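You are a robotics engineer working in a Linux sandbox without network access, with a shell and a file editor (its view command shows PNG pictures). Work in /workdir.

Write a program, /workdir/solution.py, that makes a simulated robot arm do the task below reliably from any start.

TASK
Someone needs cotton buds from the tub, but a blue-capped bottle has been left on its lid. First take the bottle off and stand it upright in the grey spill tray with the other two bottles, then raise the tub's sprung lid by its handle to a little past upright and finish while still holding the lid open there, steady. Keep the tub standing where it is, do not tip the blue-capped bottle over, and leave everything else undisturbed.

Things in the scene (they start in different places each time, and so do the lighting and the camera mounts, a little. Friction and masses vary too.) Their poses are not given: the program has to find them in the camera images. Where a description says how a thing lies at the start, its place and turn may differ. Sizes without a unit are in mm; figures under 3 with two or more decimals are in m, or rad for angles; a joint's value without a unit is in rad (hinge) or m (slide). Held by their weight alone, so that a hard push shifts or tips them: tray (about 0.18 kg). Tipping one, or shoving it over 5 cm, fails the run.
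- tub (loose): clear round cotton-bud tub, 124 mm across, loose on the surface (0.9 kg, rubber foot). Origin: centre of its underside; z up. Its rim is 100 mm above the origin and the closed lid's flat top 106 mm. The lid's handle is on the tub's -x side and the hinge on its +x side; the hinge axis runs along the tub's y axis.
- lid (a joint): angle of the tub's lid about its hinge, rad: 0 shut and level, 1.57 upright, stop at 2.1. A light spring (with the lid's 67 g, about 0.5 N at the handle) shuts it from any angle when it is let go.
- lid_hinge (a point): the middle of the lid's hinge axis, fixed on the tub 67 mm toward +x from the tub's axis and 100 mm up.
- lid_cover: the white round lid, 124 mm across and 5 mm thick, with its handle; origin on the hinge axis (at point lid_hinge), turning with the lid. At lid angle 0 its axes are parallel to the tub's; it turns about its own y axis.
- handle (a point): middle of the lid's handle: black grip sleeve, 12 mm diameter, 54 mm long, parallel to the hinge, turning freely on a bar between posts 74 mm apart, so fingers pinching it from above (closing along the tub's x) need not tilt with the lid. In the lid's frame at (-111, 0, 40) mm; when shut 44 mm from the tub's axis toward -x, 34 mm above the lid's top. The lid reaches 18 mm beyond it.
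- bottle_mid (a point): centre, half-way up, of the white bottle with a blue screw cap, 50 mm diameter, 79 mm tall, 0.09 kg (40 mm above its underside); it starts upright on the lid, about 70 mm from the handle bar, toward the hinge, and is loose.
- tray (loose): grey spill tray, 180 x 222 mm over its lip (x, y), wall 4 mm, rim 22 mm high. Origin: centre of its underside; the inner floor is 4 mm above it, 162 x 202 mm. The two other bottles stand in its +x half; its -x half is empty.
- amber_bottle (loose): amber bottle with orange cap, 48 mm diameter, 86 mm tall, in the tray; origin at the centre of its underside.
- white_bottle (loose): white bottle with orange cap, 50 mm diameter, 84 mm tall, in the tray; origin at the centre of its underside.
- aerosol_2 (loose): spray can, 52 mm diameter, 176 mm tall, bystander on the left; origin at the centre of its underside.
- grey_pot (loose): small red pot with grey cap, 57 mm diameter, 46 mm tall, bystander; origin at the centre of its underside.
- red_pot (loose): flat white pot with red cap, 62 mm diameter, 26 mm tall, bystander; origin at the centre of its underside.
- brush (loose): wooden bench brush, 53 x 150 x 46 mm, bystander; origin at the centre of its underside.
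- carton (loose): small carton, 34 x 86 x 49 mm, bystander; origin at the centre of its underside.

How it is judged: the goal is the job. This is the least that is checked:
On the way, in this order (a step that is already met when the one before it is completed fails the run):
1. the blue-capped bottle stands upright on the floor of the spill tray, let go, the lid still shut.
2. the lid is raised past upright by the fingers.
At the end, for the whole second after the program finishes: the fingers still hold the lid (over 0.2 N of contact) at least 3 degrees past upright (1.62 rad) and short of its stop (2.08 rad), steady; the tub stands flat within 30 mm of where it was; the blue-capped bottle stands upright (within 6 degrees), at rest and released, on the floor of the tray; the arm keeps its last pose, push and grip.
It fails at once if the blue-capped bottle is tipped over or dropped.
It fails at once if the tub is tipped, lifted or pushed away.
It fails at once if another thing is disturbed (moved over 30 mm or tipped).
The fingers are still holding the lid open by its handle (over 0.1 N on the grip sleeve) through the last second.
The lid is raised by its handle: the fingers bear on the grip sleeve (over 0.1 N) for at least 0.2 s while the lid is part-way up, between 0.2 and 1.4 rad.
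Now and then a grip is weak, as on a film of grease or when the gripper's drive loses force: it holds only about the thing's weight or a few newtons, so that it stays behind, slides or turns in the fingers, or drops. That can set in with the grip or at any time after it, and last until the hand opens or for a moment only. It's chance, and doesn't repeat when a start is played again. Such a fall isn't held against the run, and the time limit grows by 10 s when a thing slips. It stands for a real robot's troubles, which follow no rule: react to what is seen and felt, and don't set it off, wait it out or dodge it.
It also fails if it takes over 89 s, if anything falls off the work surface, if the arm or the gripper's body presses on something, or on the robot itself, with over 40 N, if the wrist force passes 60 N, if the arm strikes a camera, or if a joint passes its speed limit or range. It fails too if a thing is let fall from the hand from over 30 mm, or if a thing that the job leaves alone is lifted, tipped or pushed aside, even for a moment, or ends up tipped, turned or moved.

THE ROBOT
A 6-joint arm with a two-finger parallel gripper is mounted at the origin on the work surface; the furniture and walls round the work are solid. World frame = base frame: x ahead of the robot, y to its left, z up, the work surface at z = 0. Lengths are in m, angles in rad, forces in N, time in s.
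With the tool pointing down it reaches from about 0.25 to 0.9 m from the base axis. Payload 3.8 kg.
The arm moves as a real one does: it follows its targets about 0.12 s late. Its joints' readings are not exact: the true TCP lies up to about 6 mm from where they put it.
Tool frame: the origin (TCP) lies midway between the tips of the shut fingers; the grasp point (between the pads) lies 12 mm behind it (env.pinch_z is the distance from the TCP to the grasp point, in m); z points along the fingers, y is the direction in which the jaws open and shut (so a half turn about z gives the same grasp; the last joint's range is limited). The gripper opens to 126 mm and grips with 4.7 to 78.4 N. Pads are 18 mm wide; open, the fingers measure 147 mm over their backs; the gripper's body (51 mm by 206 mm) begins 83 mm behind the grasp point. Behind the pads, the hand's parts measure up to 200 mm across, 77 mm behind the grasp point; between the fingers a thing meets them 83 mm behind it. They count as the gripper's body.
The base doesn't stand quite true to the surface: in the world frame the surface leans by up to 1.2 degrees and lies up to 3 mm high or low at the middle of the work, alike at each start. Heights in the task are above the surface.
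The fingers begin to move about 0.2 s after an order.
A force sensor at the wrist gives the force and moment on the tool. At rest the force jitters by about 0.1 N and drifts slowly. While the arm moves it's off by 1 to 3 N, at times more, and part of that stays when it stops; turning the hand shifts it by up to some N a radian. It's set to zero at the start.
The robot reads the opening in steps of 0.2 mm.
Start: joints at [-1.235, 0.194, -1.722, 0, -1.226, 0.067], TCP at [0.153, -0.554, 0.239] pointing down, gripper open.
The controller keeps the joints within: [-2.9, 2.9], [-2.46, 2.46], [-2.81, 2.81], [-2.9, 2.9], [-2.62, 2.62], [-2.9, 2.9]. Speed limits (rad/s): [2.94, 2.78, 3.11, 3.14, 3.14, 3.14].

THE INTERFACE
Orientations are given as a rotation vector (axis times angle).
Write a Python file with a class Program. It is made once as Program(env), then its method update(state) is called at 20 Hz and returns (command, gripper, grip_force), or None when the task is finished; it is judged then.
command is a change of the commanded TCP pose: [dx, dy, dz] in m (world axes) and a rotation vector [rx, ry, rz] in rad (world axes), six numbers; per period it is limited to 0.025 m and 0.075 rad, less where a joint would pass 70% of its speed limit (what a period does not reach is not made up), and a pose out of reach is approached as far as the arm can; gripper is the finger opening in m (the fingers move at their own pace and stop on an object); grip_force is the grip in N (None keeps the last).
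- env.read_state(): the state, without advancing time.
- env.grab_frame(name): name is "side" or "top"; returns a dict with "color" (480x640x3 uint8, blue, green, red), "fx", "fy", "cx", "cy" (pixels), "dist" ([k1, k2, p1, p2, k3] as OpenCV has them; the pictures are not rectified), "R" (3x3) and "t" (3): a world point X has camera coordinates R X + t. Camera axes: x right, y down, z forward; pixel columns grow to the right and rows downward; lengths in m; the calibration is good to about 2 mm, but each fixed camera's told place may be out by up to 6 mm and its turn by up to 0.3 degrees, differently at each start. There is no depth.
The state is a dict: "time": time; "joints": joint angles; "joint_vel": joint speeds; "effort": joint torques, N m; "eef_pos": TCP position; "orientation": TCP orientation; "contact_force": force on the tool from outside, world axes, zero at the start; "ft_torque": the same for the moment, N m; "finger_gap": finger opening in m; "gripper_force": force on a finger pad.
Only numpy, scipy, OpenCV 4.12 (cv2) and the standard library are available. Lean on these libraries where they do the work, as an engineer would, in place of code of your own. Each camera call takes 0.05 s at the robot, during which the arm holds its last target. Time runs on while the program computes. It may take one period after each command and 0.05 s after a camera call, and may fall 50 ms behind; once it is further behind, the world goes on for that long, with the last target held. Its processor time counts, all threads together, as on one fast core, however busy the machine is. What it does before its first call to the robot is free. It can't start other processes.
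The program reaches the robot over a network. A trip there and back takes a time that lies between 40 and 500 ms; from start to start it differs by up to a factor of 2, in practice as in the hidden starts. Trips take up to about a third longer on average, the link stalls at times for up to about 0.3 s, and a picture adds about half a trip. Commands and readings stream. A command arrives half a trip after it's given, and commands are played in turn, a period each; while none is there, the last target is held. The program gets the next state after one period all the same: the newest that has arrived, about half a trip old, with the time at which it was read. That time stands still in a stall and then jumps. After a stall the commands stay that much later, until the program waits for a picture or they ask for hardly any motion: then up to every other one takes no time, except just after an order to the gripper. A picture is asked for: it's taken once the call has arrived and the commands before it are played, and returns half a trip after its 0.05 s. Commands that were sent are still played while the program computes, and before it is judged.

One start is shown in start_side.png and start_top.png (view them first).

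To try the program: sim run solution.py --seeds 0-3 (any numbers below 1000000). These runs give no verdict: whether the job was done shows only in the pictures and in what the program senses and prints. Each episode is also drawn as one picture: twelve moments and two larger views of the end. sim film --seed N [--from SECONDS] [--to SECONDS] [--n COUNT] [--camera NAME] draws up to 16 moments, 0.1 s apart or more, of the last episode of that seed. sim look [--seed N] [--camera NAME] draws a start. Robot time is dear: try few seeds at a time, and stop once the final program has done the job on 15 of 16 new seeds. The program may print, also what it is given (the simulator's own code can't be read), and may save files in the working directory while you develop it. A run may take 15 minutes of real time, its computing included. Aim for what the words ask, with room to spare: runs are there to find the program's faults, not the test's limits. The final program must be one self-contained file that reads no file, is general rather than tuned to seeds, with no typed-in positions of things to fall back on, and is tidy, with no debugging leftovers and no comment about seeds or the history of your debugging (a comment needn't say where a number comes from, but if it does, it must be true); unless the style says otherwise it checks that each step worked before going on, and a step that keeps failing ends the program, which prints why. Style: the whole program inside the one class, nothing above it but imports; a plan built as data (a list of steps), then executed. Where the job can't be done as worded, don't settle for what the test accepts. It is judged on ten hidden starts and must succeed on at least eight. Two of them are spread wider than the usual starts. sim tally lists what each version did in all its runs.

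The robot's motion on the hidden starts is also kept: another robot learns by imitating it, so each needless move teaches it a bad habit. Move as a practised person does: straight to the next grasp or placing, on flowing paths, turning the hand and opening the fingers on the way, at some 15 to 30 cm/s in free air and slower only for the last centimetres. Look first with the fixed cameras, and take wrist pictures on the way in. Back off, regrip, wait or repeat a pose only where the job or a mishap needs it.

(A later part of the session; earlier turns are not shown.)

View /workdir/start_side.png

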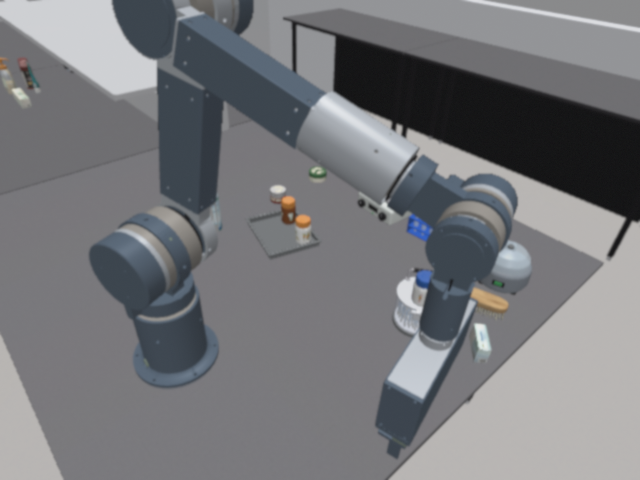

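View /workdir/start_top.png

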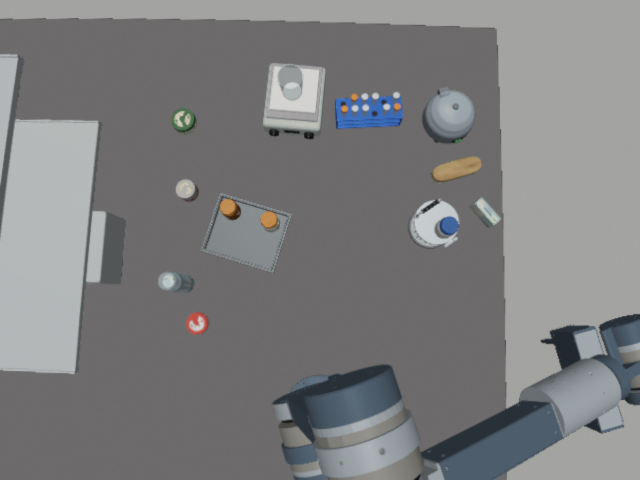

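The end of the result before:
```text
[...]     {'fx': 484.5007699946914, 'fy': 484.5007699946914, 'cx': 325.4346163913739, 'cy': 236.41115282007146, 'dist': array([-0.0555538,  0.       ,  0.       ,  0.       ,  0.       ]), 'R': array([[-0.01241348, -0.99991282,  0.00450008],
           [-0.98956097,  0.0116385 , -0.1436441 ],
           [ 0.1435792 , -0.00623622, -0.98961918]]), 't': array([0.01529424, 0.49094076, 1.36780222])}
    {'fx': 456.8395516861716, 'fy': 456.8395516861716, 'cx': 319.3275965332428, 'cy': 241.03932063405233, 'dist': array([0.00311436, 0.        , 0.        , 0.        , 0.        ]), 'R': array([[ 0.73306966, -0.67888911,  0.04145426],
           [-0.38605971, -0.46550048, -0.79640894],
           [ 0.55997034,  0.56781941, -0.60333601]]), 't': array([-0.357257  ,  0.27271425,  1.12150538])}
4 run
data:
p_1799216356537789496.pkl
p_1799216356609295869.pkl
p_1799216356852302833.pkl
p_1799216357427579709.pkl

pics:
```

```bash
cd /workdir; cat > view.py <<'E'
import pickle,glob,cv2,numpy as np
fs=sorted(glob.glob('data/p_*.pkl'))
T=[];S=[]
for f in fs:
    d=pickle.load(open(f,'rb'));T.append(d['top']['color']);S.append(d['side']['color'])
    print(np.std(d['top']['color'].astype(float)-d['top2']['color']), -d['top']['R'].T@d['top']['t'], -d['side']['R'].T@d['side']['t'])
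cv2.imwrite('t.png',np.vstack([np.hstack(T[:2]),np.hstack(T[2:4])]))
cv2.imwrite('s.png',np.vstack([np.hstack(S[:2]),np.hstack(S[2:4])]))
E
python3 view.py; sim look --seed 5; sim look --seed 5 --camera top; ls pics; sim tally
```

View /workdir/t.png

View /workdir/s.png

```text
0.6446326687555364 [0.28856398 0.03657604 1.40457156] [-0.26025628 -0.75001874  0.89364437]
0.6514173898460318 [0.2883962  0.02584558 1.40018157] [-0.24296787 -0.74481788  0.91702117]
0.6399827068243862 [0.28961772 0.01810901 1.42405523] [-0.2608315  -0.7524018   0.90864647]
0.6171220749332242 [0.27430451 0.01857992 1.42894145] [-0.2378275  -0.74991418  0.91221832]
picture: /workdir/pics/look_1.png
picture: /workdir/pics/look_2.png
look_1.png
look_2.png
version 1, probe.py: 4 runs, on seeds 0-3; peak wrist force 0 N, highest fall 0 mm, largest shift of a thing to be left alone 0 mm
The program as it stands hasn't run.
```

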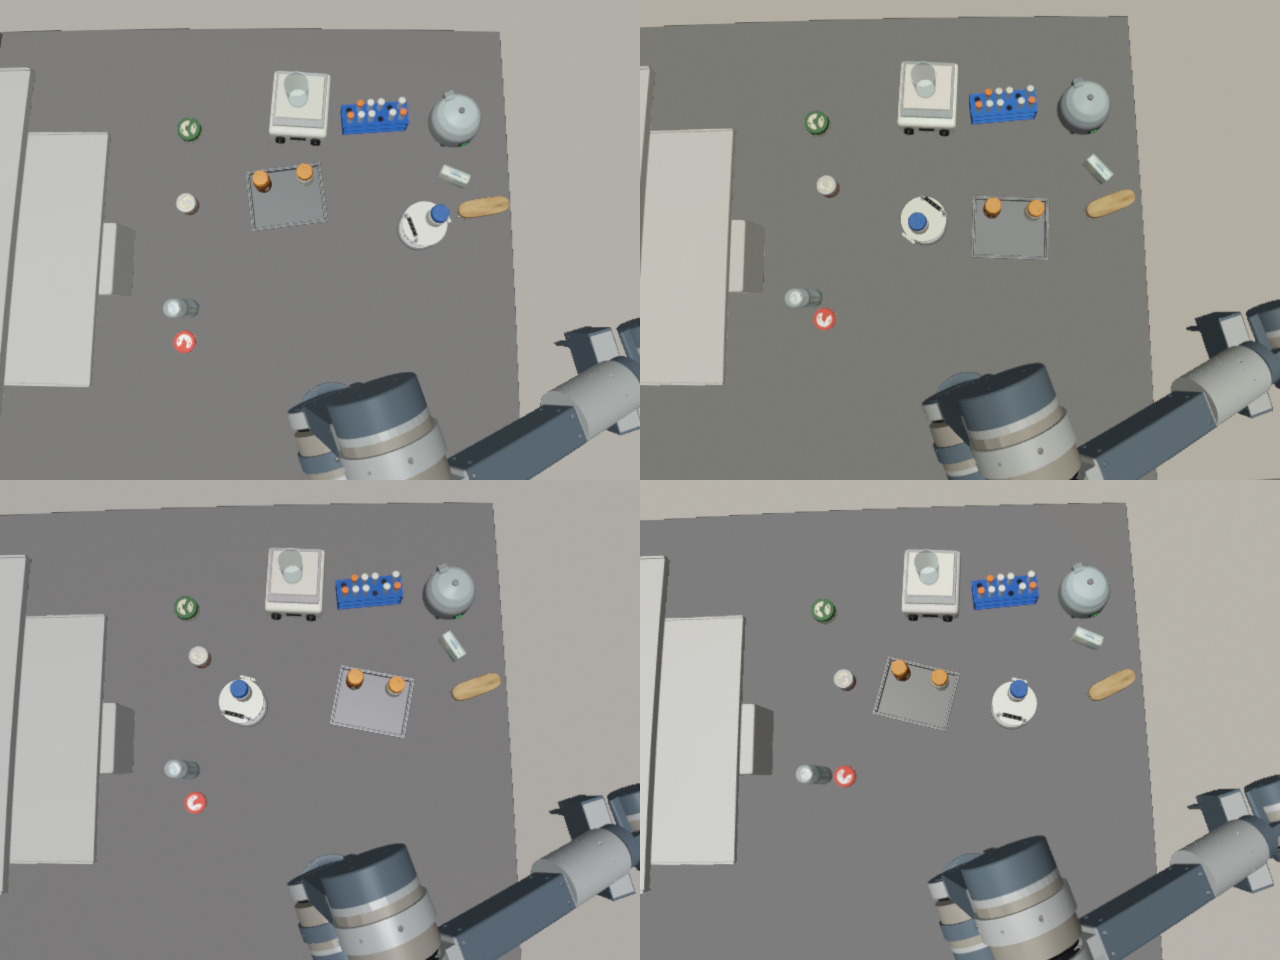

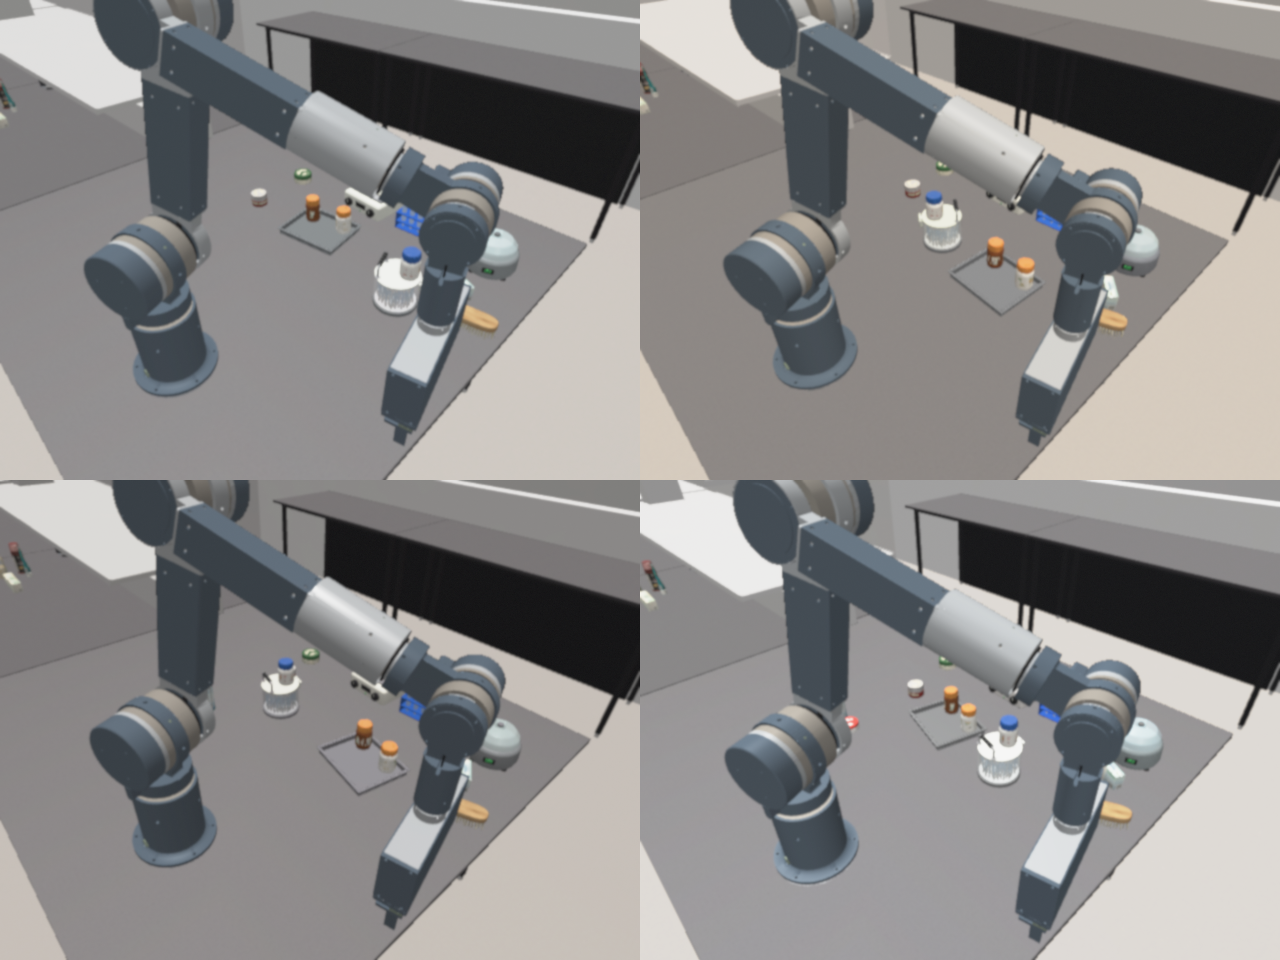

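```bash
cd /workdir; cat > view2.py <<'E'
import pickle,glob,cv2,numpy as np
fs=sorted(glob.glob('data/p_*.pkl'))
ct=[(424,224),(283,220),(242,221),(374,223)]; cs=[(399,280),(300,218),(282,207),(360,270)]; tr=[(287,197),(370,228),(372,222),(277,213)]
rows=[]
def crop(im,c,h): return cv2.resize(im[c[1]-h:c[1]+h,c[0]-h:c[0]+h],(400,400),interpolation=cv2.INTER_CUBIC)
for f,a,b,c in zip(fs,ct,cs,tr):
    d=pickle.load(open(f,'rb'))
    rows.append(np.vstack([crop(d['top']['color'],a,36),crop(d['side']['color'],b,42),crop(d['top']['color'],c,52)]))
cv2.imwrite('t.png',np.hstack(rows))
E
python3 view2.py
```

View /workdir/t.png

View /workdir/pics/look_1.png

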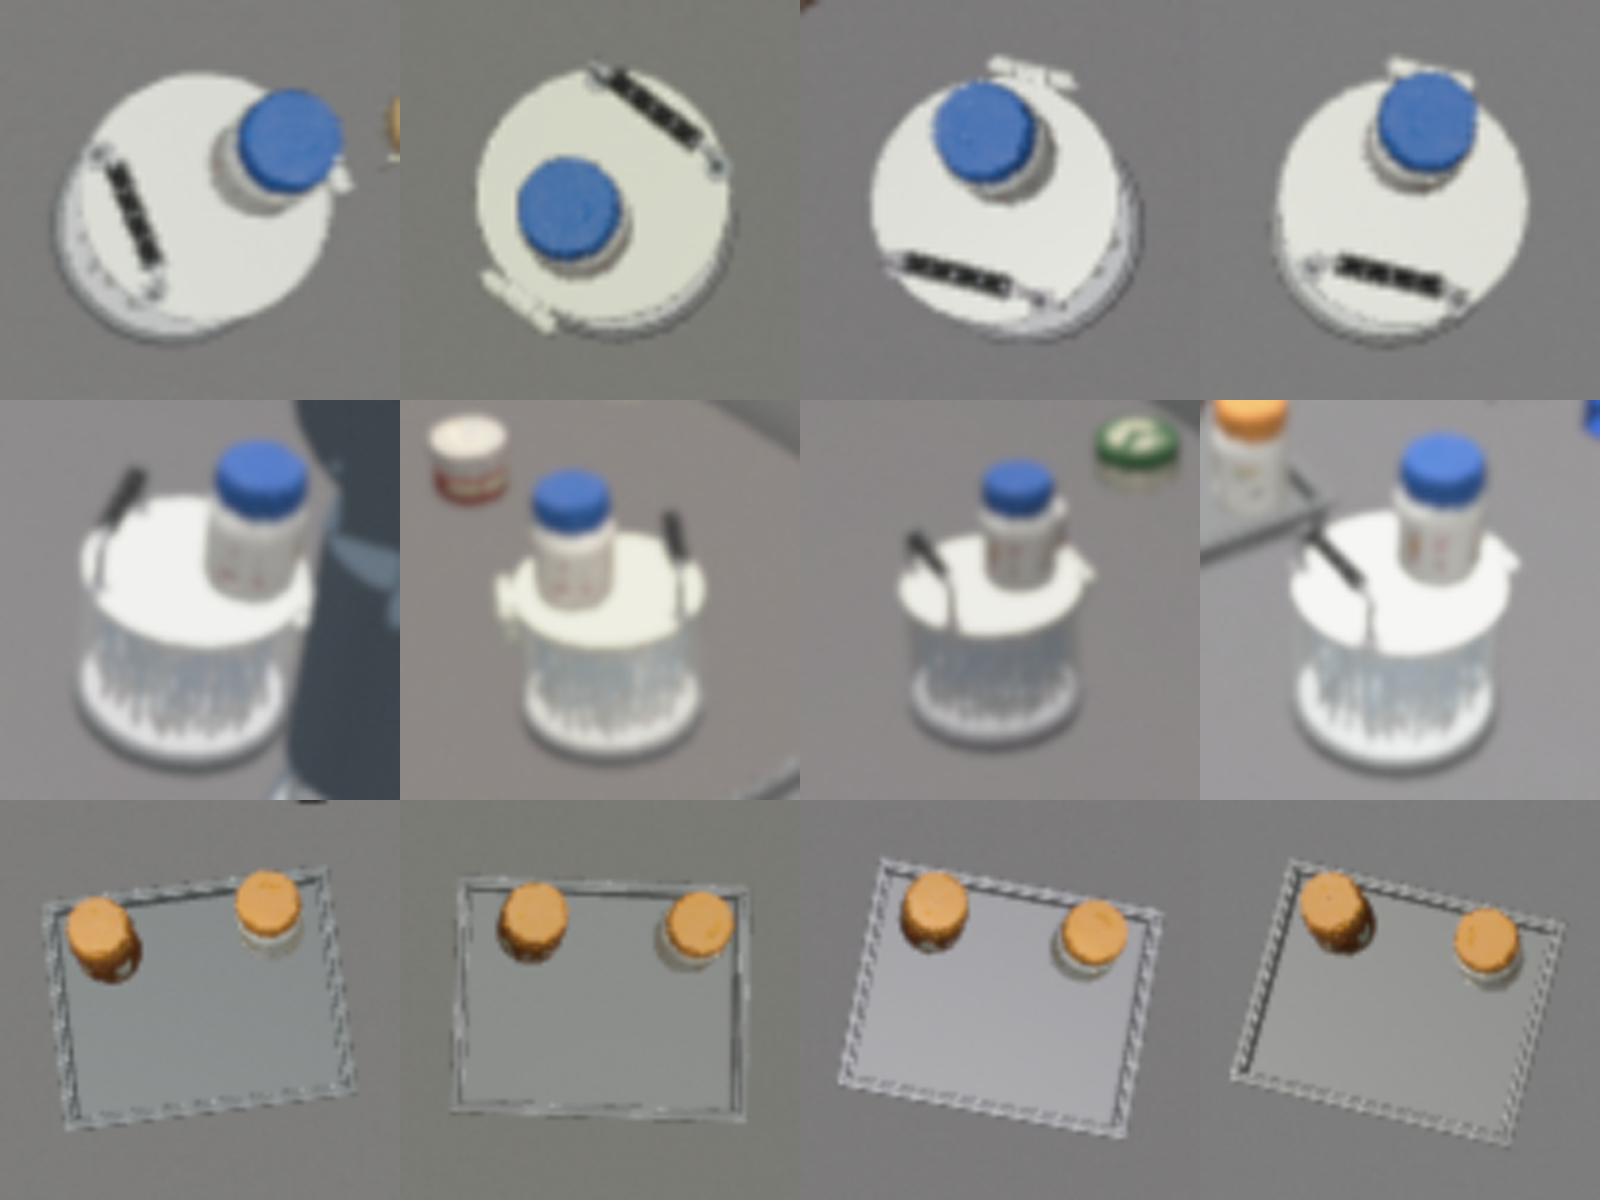

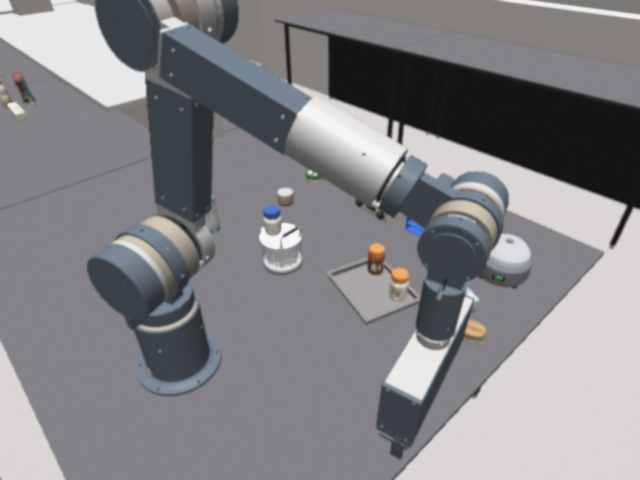

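```bash
cd /workdir; cat > v0.py <<'E'
import pickle,glob,cv2,numpy as np
def proj(f,P): return cv2.projectPoints(np.asarray(P,float).reshape(-1,3),cv2.Rodrigues(f['R'])[0],f['t'],K(f),f['dist'])[0].reshape(-1,2)
def K(f): return np.array([[f['fx'],0,f['cx']],[0,f['fy'],f['cy']],[0,0,1]])
def ray(f,uv):
    n=cv2.undistortPoints(np.array(uv,float).reshape(1,1,2),K(f),f['dist']).ravel()
    d=f['R'].T@np.r_[n,1]; return -f['R'].T@f['t'],d/np.linalg.norm(d)
def onz(f,uv,z):
    o,d=ray(f,uv); return o+d*(z-o[2])/d[2]
if __name__=='__main__':
  for fn in sorted(glob.glob('data/p_*.pkl')):
    d=pickle.load(open(fn,'rb'))
    for n in('top','side'):
        f=d[n];hsv=cv2.cvtColor(f['color'],cv2.COLOR_BGR2HSV)
        for nm,lo,hi,z in(('blue',(100,110,60),(125,255,255),.176),('or',(8,110,150),(22,255,255),.082)):
            k,l,s,c=cv2.connectedComponentsWithStats(cv2.inRange(hsv,lo,hi))
            for i in range(1,k):
                if s[i,4]>50: print(n,nm,s[i],onz(f,c[i],z).round(4),np.median(hsv[l==i],axis=0))
    print()
E
python3 v0.py; for s in 10 11 12 13 14 15 16 17 18 19 20 21; do sim look --seed $s --camera top; done >/dev/null; python3 -c "
import cv2,numpy as np
I=[cv2.imread('pics/look_%d.png'%i) for i in range(3,15)];print(I[0].shape)
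I=[i[60:360,120:540] for i in I]
cv2.imwrite('t.png',np.vstack([np.hstack(I[k:k+4]) for k in (0,4,8)]))"
```

View /workdir/t.png

```text
top blue [ 341  102   68   33 1358] [ 0.8063 -0.1023  0.176 ] [108.  185.  180.5]
top blue [431 204  18  18 249] [ 0.5517 -0.2735  0.176 ] [108. 141. 176.]
top or [296 164  17  15 205] [0.6908 0.0836 0.082 ] [ 17. 142. 213.]
top or [252 170  16  16 195] [0.6706 0.2082 0.082 ] [ 17. 136. 215.]
side blue [396 207  29  29 459] [ 0.6539 -0.1818  0.176 ] [110. 161. 192.]
side blue [403 247  18  16 222] [ 0.5394 -0.2755  0.176 ] [110. 144. 188.]
side or [306 195  13   8  92] [0.6564 0.2047 0.082 ] [ 15.  136.  225.5]
side or [337 206  13  11 114] [0.6754 0.0809 0.082 ] [ 15.  142.  223.5]

top blue [ 329   90   69   34 1405] [ 0.7987 -0.0956  0.176 ] [107. 177. 183.]
top blue [269 213  17  18 244] [0.4982 0.1303 0.176 ] [107. 142. 169.]
top or [345 198  16  15 202] [ 0.5566 -0.0721  0.082 ] [ 17. 138. 209.]
top or [388 200  17  16 212] [ 0.5473 -0.1919  0.082 ] [ 17. 145. 209.]
top or [449 209  26   8  62] [ 0.5291 -0.3773  0.082 ] [ 19.  113.  172.5]
side blue [287 192  14  11 138] [0.4986 0.1105 0.176 ] [109.  142.  176.5]
side blue [396 209  27  22 267] [ 0.6483 -0.195   0.176 ] [110. 162. 191.]
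side or [348 237  16  15 180] [ 0.5574 -0.0896  0.082 ] [ 14.  141.5 229. ]
side or [377 258  17  15 211] [ 0.5486 -0.2068  0.082 ] [ 15. 142. 231.]
side or [464 315  22  14 101] [ 0.5486 -0.4863  0.082 ] [ 16. 113. 215.]

top blue [ 336   95   67   34 1342] [ 0.8052 -0.1079  0.176 ] [108. 179. 174.]
top blue [231 200  17  18 237] [0.5477 0.2366 0.176 ] [108. 143. 179.]
top or [347 189  16  15 193] [ 0.599  -0.0753  0.082 ] [ 16. 133. 216.]
top or [388 196  17  16 202] [ 0.5755 -0.1918  0.082 ] [ 17. 140. 215.]
side blue [279 178  14  11 118] [0.5426 0.2297 0.176 ] [110.  143.  166.5]
side blue [400 213  26  28 390] [ 0.6627 -0.1806  0.176 ] [110.  165.5 168. ]
side or [358 240  15  10 118] [ 0.6006 -0.0725  0.082 ] [ 14.5 138.  230. ]
side or [381 261  17  12 160] [ 0.5771 -0.1885  0.082 ] [ 15.  142.5 230. ]

top blue [ 332   96   67   34 1333] [ 0.8084 -0.103   0.176 ] [108. 182. 181.]
top blue [370 200  17  18 237] [ 0.5434 -0.1313  0.176 ] [108. 143. 177.]
top or [251 180  16  15 187] [0.6368 0.1984 0.082 ] [ 16. 136. 213.]
top or [291 189  16  16 200] [0.6051 0.0835 0.082 ] [ 17. 143. 212.]
side blue [399 224  22  19 205] [ 0.6558 -0.1746  0.176 ] [111. 166. 198.]
side blue [361 236  16  14 191] [ 0.5433 -0.1257  0.176 ] [110. 144. 208.]
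side or [304 207  14  11 111] [0.6322 0.2039 0.082 ] [ 15. 140. 231.]
side or [321 224  15  12 141] [0.6017 0.0879 0.082 ] [ 15. 136. 233.]

(480, 640, 3)
```

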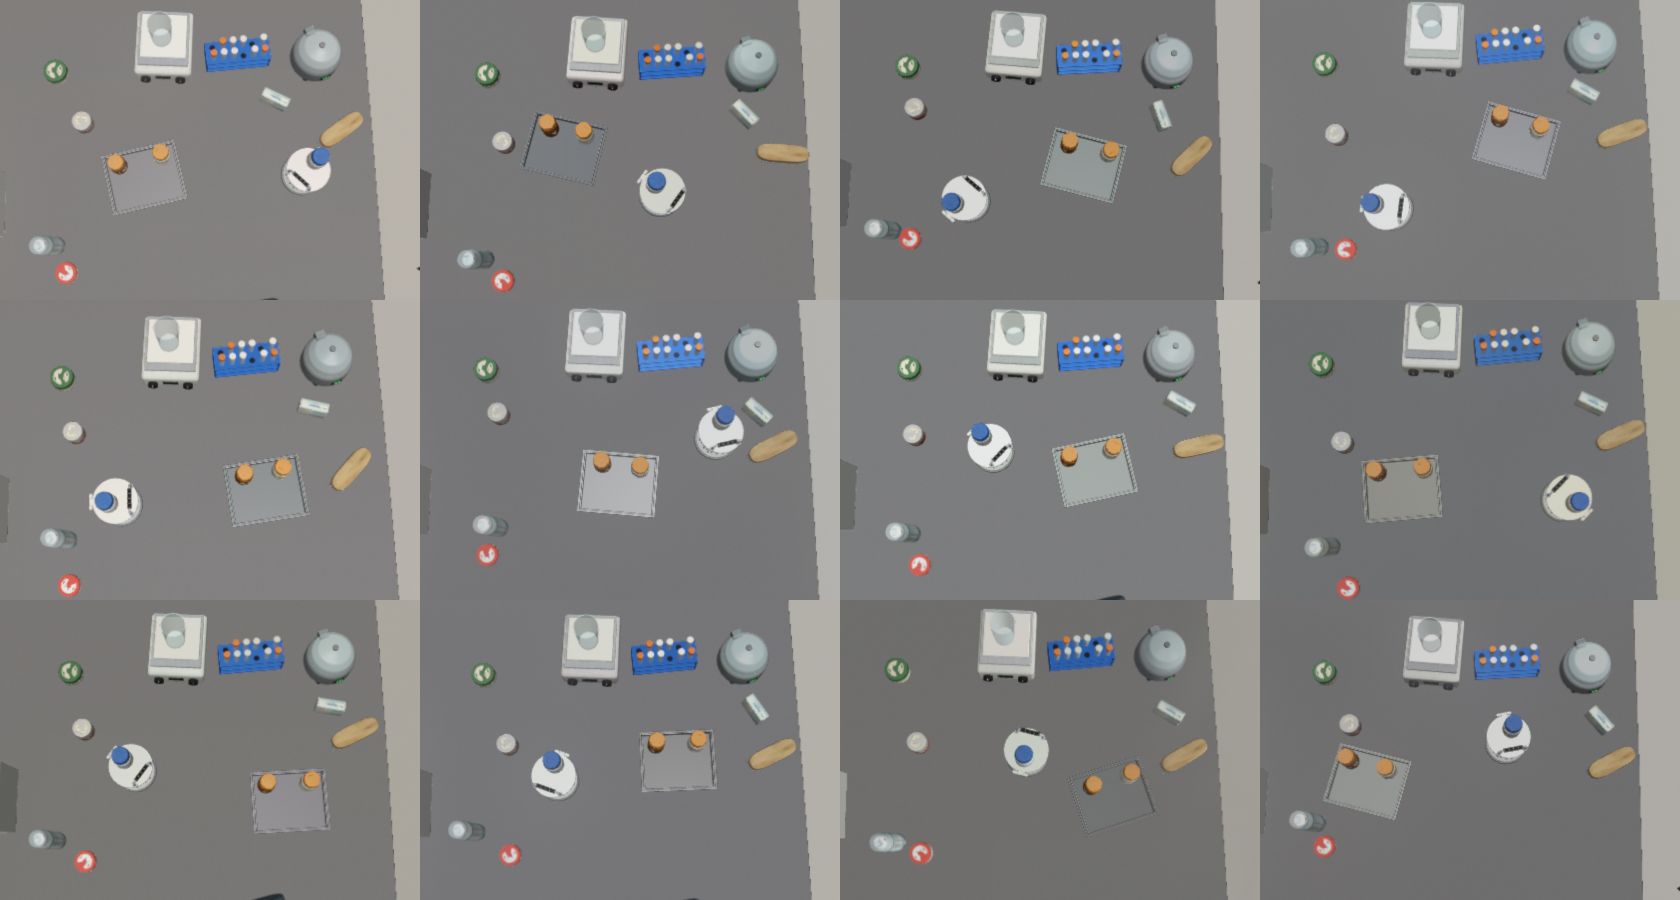

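```bash
cd /workdir; cat > probe2.py <<'E'
import numpy as np, pickle, time, cv2
from scipy.spatial.transform import Rotation as Ro
def K(f): return np.array([[f['fx'],0,f['cx']],[0,f['fy'],f['cy']],[0,0,1]])
def onz(f,uv,z):
    n=cv2.undistortPoints(np.array(uv,float).reshape(1,1,2),K(f),f['dist']).ravel()
    d=f['R'].T@np.r_[n,1]; o=-f['R'].T@f['t']; return o+d*(z-o[2])/d[2]
class Program:
    def __init__(s, env):
        s.env=env; s.g=s.run(); s.log=[]; s.pics=[]; s.gap=.126; s.touch=[]
    def update(s, st):
        s.st=st
        c=next(s.g,None)
        if c is None:
            pickle.dump(dict(log=s.log,pics=s.pics,touch=s.touch),open('/workdir/data/q_%d.pkl'%(s.b[1]>0),'wb')); return None
        s.log.append((st,s.p.copy(),s.yaw,s.gap))
        return c,s.gap,8
    def snap(s):
        d={n:s.env.grab_frame(n) for n in('top','side')}; d['st']=s.env.read_state(); s.pics.append(d); return d
    def go(s,p,yaw=None,v=.25):
        yaw=s.yaw if yaw is None else yaw
        p0,y0=s.p.copy(),s.yaw; p=np.array(p)
        n=int(max(np.linalg.norm(p-p0)/v*1.3,abs(yaw-y0)/.9,.4)*20)
        for i in range(1,n+1):
            u=i/n;u=u*u*(3-2*u); q=p0+(p-p0)*u; y=y0+(yaw-y0)*u
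            c=np.r_[q-s.p,0,0,y-s.yaw]; s.p,s.yaw=q,y; yield c
    def wait(s,n):
        for _ in range(n): yield np.zeros(6)
    def run(s):
        s.p=s.st['eef_pos'].copy(); R=Ro.from_rotvec(s.st['orientation']).as_matrix(); s.yaw=np.arctan2(R[1,0],R[0,0])
        f=s.snap()['top']
        k,l,ss,c=cv2.connectedComponentsWithStats(cv2.inRange(cv2.cvtColor(f['color'],cv2.COLOR_BGR2HSV),(100,110,60),(125,255,255)))
        s.b=b=[onz(f,c[i],.176) for i in range(1,k) if 180<ss[i,4]<300][0]
        s.gap=.09
        for y in (-1.2,-.4,.4,1.2):
            yield from s.go([b[0],b[1],.21],y); yield from s.wait(6); s.snap()
        s.gap=0
        pts=[(.68,.27),(.68,-.13),(.40,-.42),(.3,-.1),(.3,.22)] if b[1]>0 else [(.70,-.09),(.33,-.4),(.3,-.1),(.3,.22),(.47,.33)]
        for x,y in pts:
            yield from s.go([x,y,.21],0.); yield from s.go([x,y,.022]); yield from s.wait(12); s.snap()
            f0=s.st['contact_force'][2]; 
            while s.st['contact_force'][2]-f0<2.5 and s.p[2]>-.02:
                s.p[2]-=.0004; z=s.st['eef_pos'].copy(); yield np.r_[0,0,-.0004,0,0,0]
            print(z,s.st['eef_pos'],s.p); s.touch.append(z)
            yield from s.go([x,y,.21])
E
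sim run probe2.py --seeds 0-1
```

```text
seed 0: stopped at 26.52 s: the force at the wrist passed 60 N (26.52 s)
  peaks (forces smoothed over 0.04 s; joint_speed as a share of its limit): {'wrist_N': 60.98, 'joint_speed': 0.56}
  printed:
    [ 0.70029146 -0.09058671  0.00590823] [ 0.70006953 -0.09057331  0.00534136] [ 0.7    -0.09    0.0008]
    [ 0.33014265 -0.40083191  0.00245036] [ 0.33015261 -0.40084088  0.00217349] [ 0.33   -0.4    -0.0036]
seed 1: stopped at 44.03 s: the force at the wrist passed 60 N (44.03 s)
  peaks (forces smoothed over 0.04 s; joint_speed as a share of its limit): {'wrist_N': 61.64, 'joint_speed': 0.47}
  printed:
    [0.67997145 0.26918153 0.0020142 ] [0.68000208 0.26919238 0.00192183] [ 0.68    0.27   -0.0024]
    [ 0.67998316 -0.13097391  0.0056555 ] [ 0.6800328  -0.13098715  0.00534427] [ 0.68   -0.13    0.0012]
    [ 0.40065886 -0.42069151  0.00384664] [ 0.4006676  -0.42070785  0.00365189] [ 0.4    -0.42   -0.0008]
    [ 0.30017308 -0.10096408 -0.00177023] [ 0.30019737 -0.10096902 -0.00222703] [ 0.3    -0.1    -0.0064]
seed 0 drawn, picture: /workdir/pics/film_6_0.png
seed 1 drawn, picture: /workdir/pics/film_6_1.png
2 run
```

```bash
cd /workdir; python3 - <<'E'
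import numpy as np
P=np.array([[.70,-.09,5.9],[.33,-.4,2.45],[.68,.27,2.0],[.68,-.13,5.65],[.4,-.42,3.85],[.3,-.1,-1.77]])
A=np.c_[np.ones(6),P[:,0]-.5,P[:,1]];c=np.linalg.lstsq(A,P[:,2],rcond=None)[0];print(c,A@c-P[:,2])
s=open('probe2.py').read();s=s[:s.index("        s.gap=0\n")];open('probe2.py','w').write(s)
E
sim run probe2.py --seeds 0-1; python3 - <<'E'
import pickle,cv2,numpy as np
from v0 import *
for n,h in(('top',70),('side',80)):
  rows=[]
  for k in(0,1):
    d=pickle.load(open('data/q_%d.pkl'%k,'rb'));r=[]
    for p in d['pics'][1:]:
        f=p[n];c=proj(f,p['st']['eef_pos']+[0,0,.05])[0].astype(int)
        r.append(cv2.resize(f['color'][c[1]-h:c[1]+h,c[0]-h:c[0]+h],(480,480),interpolation=cv2.INTER_CUBIC))
    rows.append(np.hstack(r))
  cv2.imwrite(n[0]+'.png',np.vstack(rows))
E
```

View /workdir/t.png

View /workdir/s.png

```text
[  1.21151962  18.72400668 -10.48933523] [ 0.00036113 -0.22582742 -0.25027969  0.29545441 -0.10536025  0.28565181]
seed 0: ran (12.02 s)
  peaks (forces smoothed over 0.04 s; joint_speed as a share of its limit): {'wrist_N': 0.72, 'joint_speed': 0.43}
seed 1: ran (13.28 s)
  peaks (forces smoothed over 0.04 s; joint_speed as a share of its limit): {'wrist_N': 0.62, 'joint_speed': 0.44}
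seed 0 drawn, picture: /workdir/pics/film_8_0.png
seed 1 drawn, picture: /workdir/pics/film_8_1.png
2 run
```

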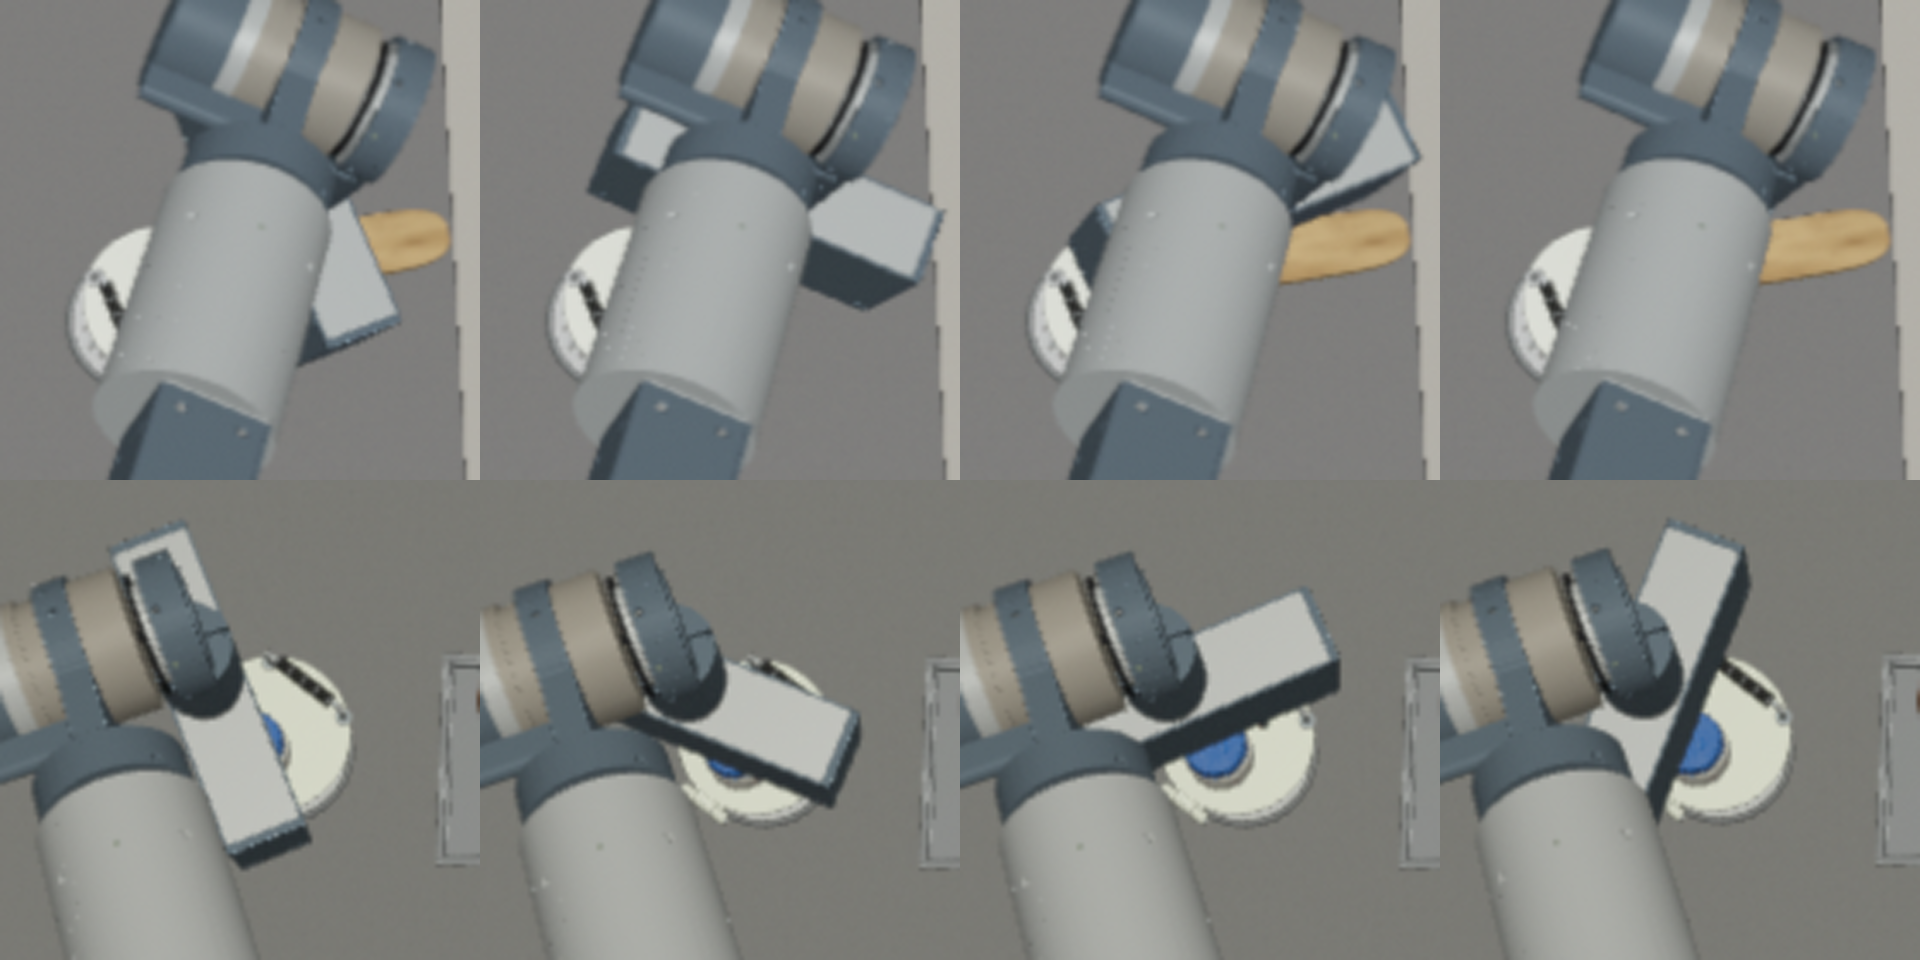

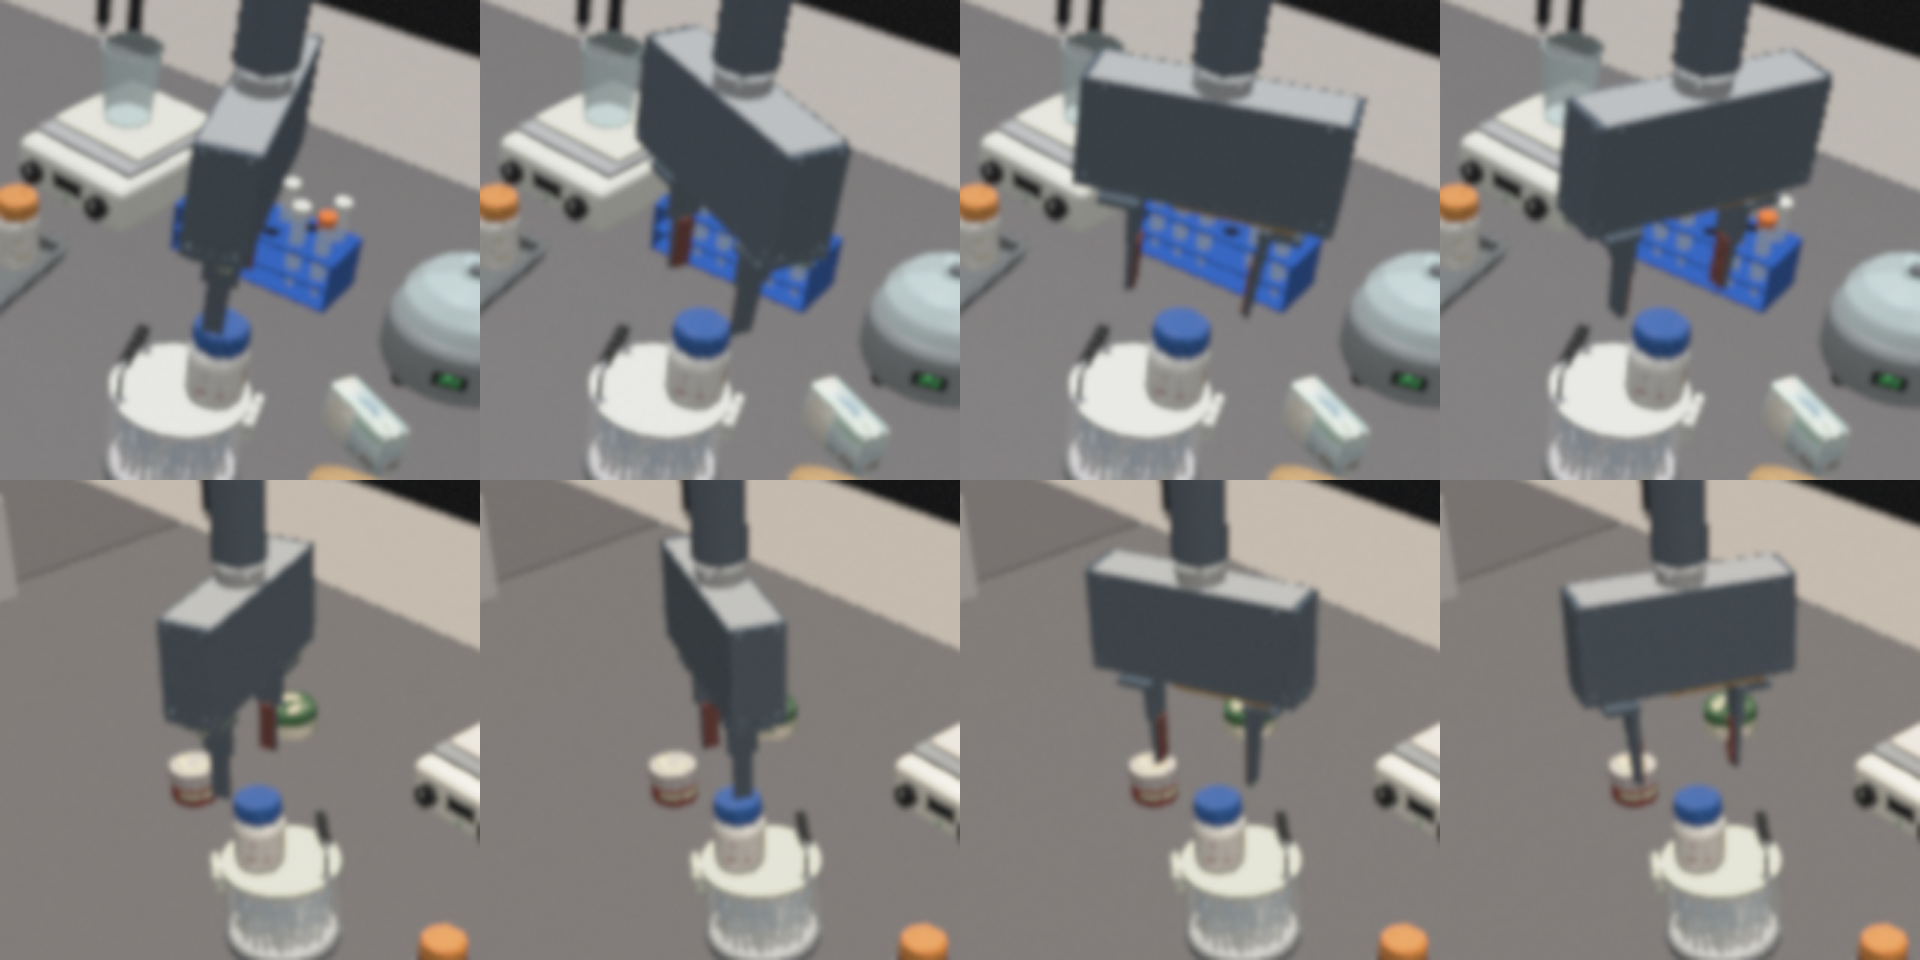

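```bash
cd /workdir; python3 - <<'E'
s=open('probe2.py').read()
s=s[:s.index("        s.gap=.09\n")].replace("'/workdir/data/q_%d.pkl'%(s.b[1]>0)","'/workdir/data/r_%d.pkl'%time.time_ns()")
s+='''        s.gap=0
        x,y=.3,-.2
        z0=(1.2+18.7*(x-.5)-10.5*y)/1000
        yield from s.go([x,y,.08],-.6); yield from s.go([x,y,z0+.007]); yield from s.wait(16); s.snap()
        f0=s.st['contact_force'][2]
        while s.st['contact_force'][2]-f0<1.5 and s.p[2]>-.02:
            s.p[2]-=.00012; z=s.st['eef_pos'].copy(); yield np.r_[0,0,-.00012,0,0,0]
        print('touch minus plane, mm',(z[2]-z0)*1000)
        yield from s.go([x,y,.23]); s.gap=.085
        yield from s.go([b[0],b[1],.23],np.random.uniform(-1.5,1.5)); yield from s.wait(3); s.snap()
'''
open('probe3.py','w').write(s)
E
sim run probe3.py --seeds 10,12,21 || true; python3 - <<'E'
import pickle,numpy as np
np.set_printoptions(precision=4,suppress=True,linewidth=200)
d=pickle.load(open('/workdir/data/q_1.pkl','rb'))
for st,p,y,g in d['log'][::4]: print(round(st['time'],2),p,st['eef_pos'],st['contact_force'].round(2),round(st['finger_gap'],4))
E
```

```text
seed 10: ran (14.36 s)
  peaks (forces smoothed over 0.04 s; joint_speed as a share of its limit): {'wrist_N': 30.29, 'joint_speed': 0.43}
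  printed:
    touch minus plane, mm -0.38319691482509244
seed 12: ran (14.2 s)
  peaks (forces smoothed over 0.04 s; joint_speed as a share of its limit): {'wrist_N': 21.15, 'joint_speed': 0.27}
  printed:
    touch minus plane, mm -0.37519767774393753
seed 21: ran (13.54 s)
  peaks (forces smoothed over 0.04 s; joint_speed as a share of its limit): {'wrist_N': 26.04, 'joint_speed': 0.35}
  printed:
    touch minus plane, mm -0.36299684251012965
seed 10 drawn, picture: /workdir/pics/film_11_10.png
seed 12 drawn, picture: /workdir/pics/film_11_12.png
seed 21 drawn, picture: /workdir/pics/film_11_21.png
3 run
0.0 [ 0.1526 -0.5533  0.2374] [ 0.1525 -0.5536  0.2374] [0. 0. 0.] 0.1261
0.92 [ 0.1564 -0.5457  0.2371] [ 0.1525 -0.5536  0.2374] [ 0.02 -0.09  0.02] 0.1261
1.12 [ 0.1649 -0.529   0.2364] [ 0.1525 -0.5536  0.2374] [0.04 0.02 0.02] 0.1261
1.32 [ 0.1775 -0.5041  0.2354] [ 0.1545 -0.5477  0.2369] [-0.19 -0.36  1.04] 0.1018
1.52 [ 0.1936 -0.4722  0.2341] [ 0.1635 -0.531   0.2372] [ 0.05 -0.74  0.37] 0.0901
1.72 [ 0.2128 -0.4343  0.2326] [ 0.176  -0.5076  0.2367] [-0.64 -0.16 -0.35] 0.09
1.91 [ 0.2344 -0.3915  0.2309] [ 0.1901 -0.4804  0.2356] [0.68 0.48 1.06] 0.09
2.12 [ 0.258  -0.3448  0.229 ] [ 0.2093 -0.4418  0.234 ] [-0.52  0.57 -0.5 ] 0.09
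2.31 [ 0.283  -0.2953  0.2271] [ 0.2294 -0.4018  0.2325] [1.34 0.13 1.04] 0.09
2.51 [ 0.3089 -0.2441  0.225 ] [ 0.2524 -0.3561  0.2307] [-0.26  1.56  0.83] 0.09
2.71 [ 0.3351 -0.1922  0.2229] [ 0.2774 -0.3078  0.2288] [ 0.46 -1.65  0.66] 0.09
2.92 [ 0.3612 -0.1407  0.2209] [ 0.3046 -0.2552  0.2267] [-0.85 -0.74 -0.27] 0.09
3.11 [ 0.3865 -0.0907  0.2189] [ 0.3296 -0.2054  0.2248] [ 0.96 -1.08 -0.46] 0.09
3.32 [ 0.4105 -0.0432  0.217 ] [ 0.3555 -0.1512  0.2235] [-0.13  0.26 -1.04] 0.09
3.51 [0.4327 0.0007 0.2152] [ 0.3762 -0.1022  0.2203] [-1.71  0.48  0.38] 0.09
3.72 [0.4525 0.0399 0.2136] [ 0.4016 -0.0526  0.2186] [ 0.66  0.53 -0.16] 0.09
3.92 [0.4694 0.0735 0.2123] [ 0.4241 -0.0082  0.217 ] [-1.39  1.   -1.88] 0.09
4.11 [0.4829 0.1002 0.2112] [0.4436 0.0303 0.2156] [ 0.95  0.73 -0.25] 0.09
4.32 [0.4925 0.119  0.2105] [0.4619 0.0664 0.2144] [ 1.28 -0.   -0.47] 0.09
4.52 [0.4975 0.129  0.2101] [0.479  0.0949 0.2133] [1.34 0.98 0.56] 0.09
4.72 [0.4982 0.1303 0.21  ] [0.4906 0.1153 0.2115] [ 0.97  0.17 -0.1 ] 0.09
4.91 [0.4982 0.1303 0.21  ] [0.4968 0.1267 0.211 ] [ 0.24  0.4  -0.12] 0.09
5.99 [0.4982 0.1303 0.21  ] [0.4984 0.1295 0.211 ] [0.1  0.33 0.13] 0.09
6.2 [0.4982 0.1303 0.21  ] [0.4989 0.1297 0.2115] [0.2  0.56 0.25] 0.09
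6.39 [0.4982 0.1303 0.21  ] [0.4989 0.1297 0.2115] [-0.03  1.19  0.08] 0.09
6.6 [0.4982 0.1303 0.21  ] [0.4989 0.1297 0.2115] [ 0.7   1.2  -0.76] 0.09
6.77 [0.4982 0.1303 0.21  ] [0.4989 0.1297 0.2115] [0.89 1.16 0.45] 0.09
7.0 [0.4982 0.1303 0.21  ] [0.4989 0.1297 0.2115] [1.27 2.08 0.08] 0.09
8.06 [0.4982 0.1303 0.21  ] [0.4989 0.1297 0.2115] [0.86 2.13 0.21] 0.09
8.26 [0.4982 0.1303 0.21  ] [0.4989 0.1297 0.2115] [ 0.69  2.12 -0.04] 0.09
8.47 [0.4982 0.1303 0.21  ] [0.4989 0.1297 0.2115] [ 1.28  2.76 -0.48] 0.09
8.66 [0.4982 0.1303 0.21  ] [0.4989 0.1297 0.2115] [ 0.14  3.65 -0.67] 0.09
8.87 [0.4982 0.1303 0.21  ] [0.4989 0.1297 0.2115] [0.02 3.35 0.06] 0.09
9.93 [0.4982 0.1303 0.21  ] [0.4989 0.1297 0.2113] [0.16 4.26 0.07] 0.09
10.11 [0.4982 0.1303 0.21  ] [0.4988 0.1297 0.2109] [0.19 4.2  0.3 ] 0.09
10.32 [0.4982 0.1303 0.21  ] [0.4988 0.1297 0.2109] [1.   3.7  0.08] 0.09
10.53 [0.4982 0.1303 0.21  ] [0.4988 0.1297 0.2109] [-0.07  3.67 -0.07] 0.09
10.72 [0.4982 0.1303 0.21  ] [0.4988 0.1297 0.2109] [-1.03  4.84 -0.39] 0.09
10.92 [0.4982 0.1303 0.21  ] [0.4988 0.1297 0.2109] [-0.91  5.69  0.56] 0.09
```

```bash
cd /workdir; cat > hm.py <<'E'
import pickle,glob,cv2,numpy as np
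from v0 import *
from scipy.spatial.transform import Rotation as Ro
from scipy.ndimage import map_coordinates as mc
from scipy.optimize import minimize
pics=[]
for fn in sorted(glob.glob('data/q_*.pkl')): pics+=pickle.load(open(fn,'rb'))['pics'][1:]
for fn in sorted(glob.glob('data/r_*.pkl')): pics+=pickle.load(open(fn,'rb'))['pics'][1:]
def edges(p,a,b,zt,zb,ft):
    st=p['st'];f=p['side'];R=Ro.from_rotvec(st['orientation']).as_matrix();T=st['eef_pos']
    cam=R.T@(-f['R'].T@f['t']-T); sx,sy=np.sign(cam[:2]); E=[]
    A,B=.0255,.103
    E.append(([sx*a,-b*.9,-zt],[sx*a,b*.9,-zt],[0,0,-zt],1,30))
    E.append(([-a*.7,sy*b,-zt],[a*.7,sy*b,-zt],[0,0,-zt],1,10))
    for c in ((sx*A,-sy*B),(-sx*A if abs(cam[1])>B else sx*A,sy*B)): E.append(([*c,-zt+.01],[*c,-zb-.01],[0,0,-.13],-1,12))
    E.append(([sx*A,-B*.95,-zb],[sx*A,B*.95,-zb],[0,0,-.13],-1,20))
    E.append(([-A*.8,sy*B,-zb],[A*.8,sy*B,-zb],[0,0,-.13],-1,8))
    P=[];N=[]
    for u,v,i,s,n in E:
        q=proj(f,np.linspace(u,v,n)@R.T+T);t=q[-1]-q[0];t/=np.linalg.norm(t);nn=np.array([-t[1],t[0]])
        nn*=np.sign(nn@(proj(f,R@np.array(i)+T)[0]-q[n//2]))*s
        P.append(q);N.append(np.tile(nn,(n,1)))
    return np.vstack(P),np.vstack(N)
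def sc(g,P,N): return np.mean(np.tanh((mc(g,(P+.6*N).T[::-1],order=3,prefilter=False)-mc(g,(P-.6*N).T[::-1],order=3,prefilter=False))/40))
def shift(p,m):
    g=p.setdefault('g',p['side']['color'].mean(2));P,N=edges(p,*m)
    s0=p.get('s')
    if s0 is None: s0=max(([i,j] for i in range(-7,8) for j in range(-7,8)),key=lambda s:sc(g,P+s,N))
    r=minimize(lambda s:-sc(g,P+s,N),s0,method='BFGS');p['s']=r.x;return r.x,-r.fun
best=None
for zt in np.arange(.16,.2,.004):
    for p in pics:p.pop('s',None)
    print(zt,np.mean([shift(p,(.024,.101,zt,.0945,0))[1] for p in pics]))
E
python3 hm.py
```

```text
0.16 0.35726403475543966
0.164 0.40340620742177286
0.168 0.46839054905964117
0.17200000000000001 0.4860197512467307
0.17600000000000002 0.5091949440011094
0.18000000000000002 0.5151292456624438
0.18400000000000002 0.5384577625638121
0.18800000000000003 0.5722619534112487
0.19200000000000003 0.5683906792870724
0.19600000000000004 0.5250472438713621
0.20000000000000004 0.4954896135910292
```

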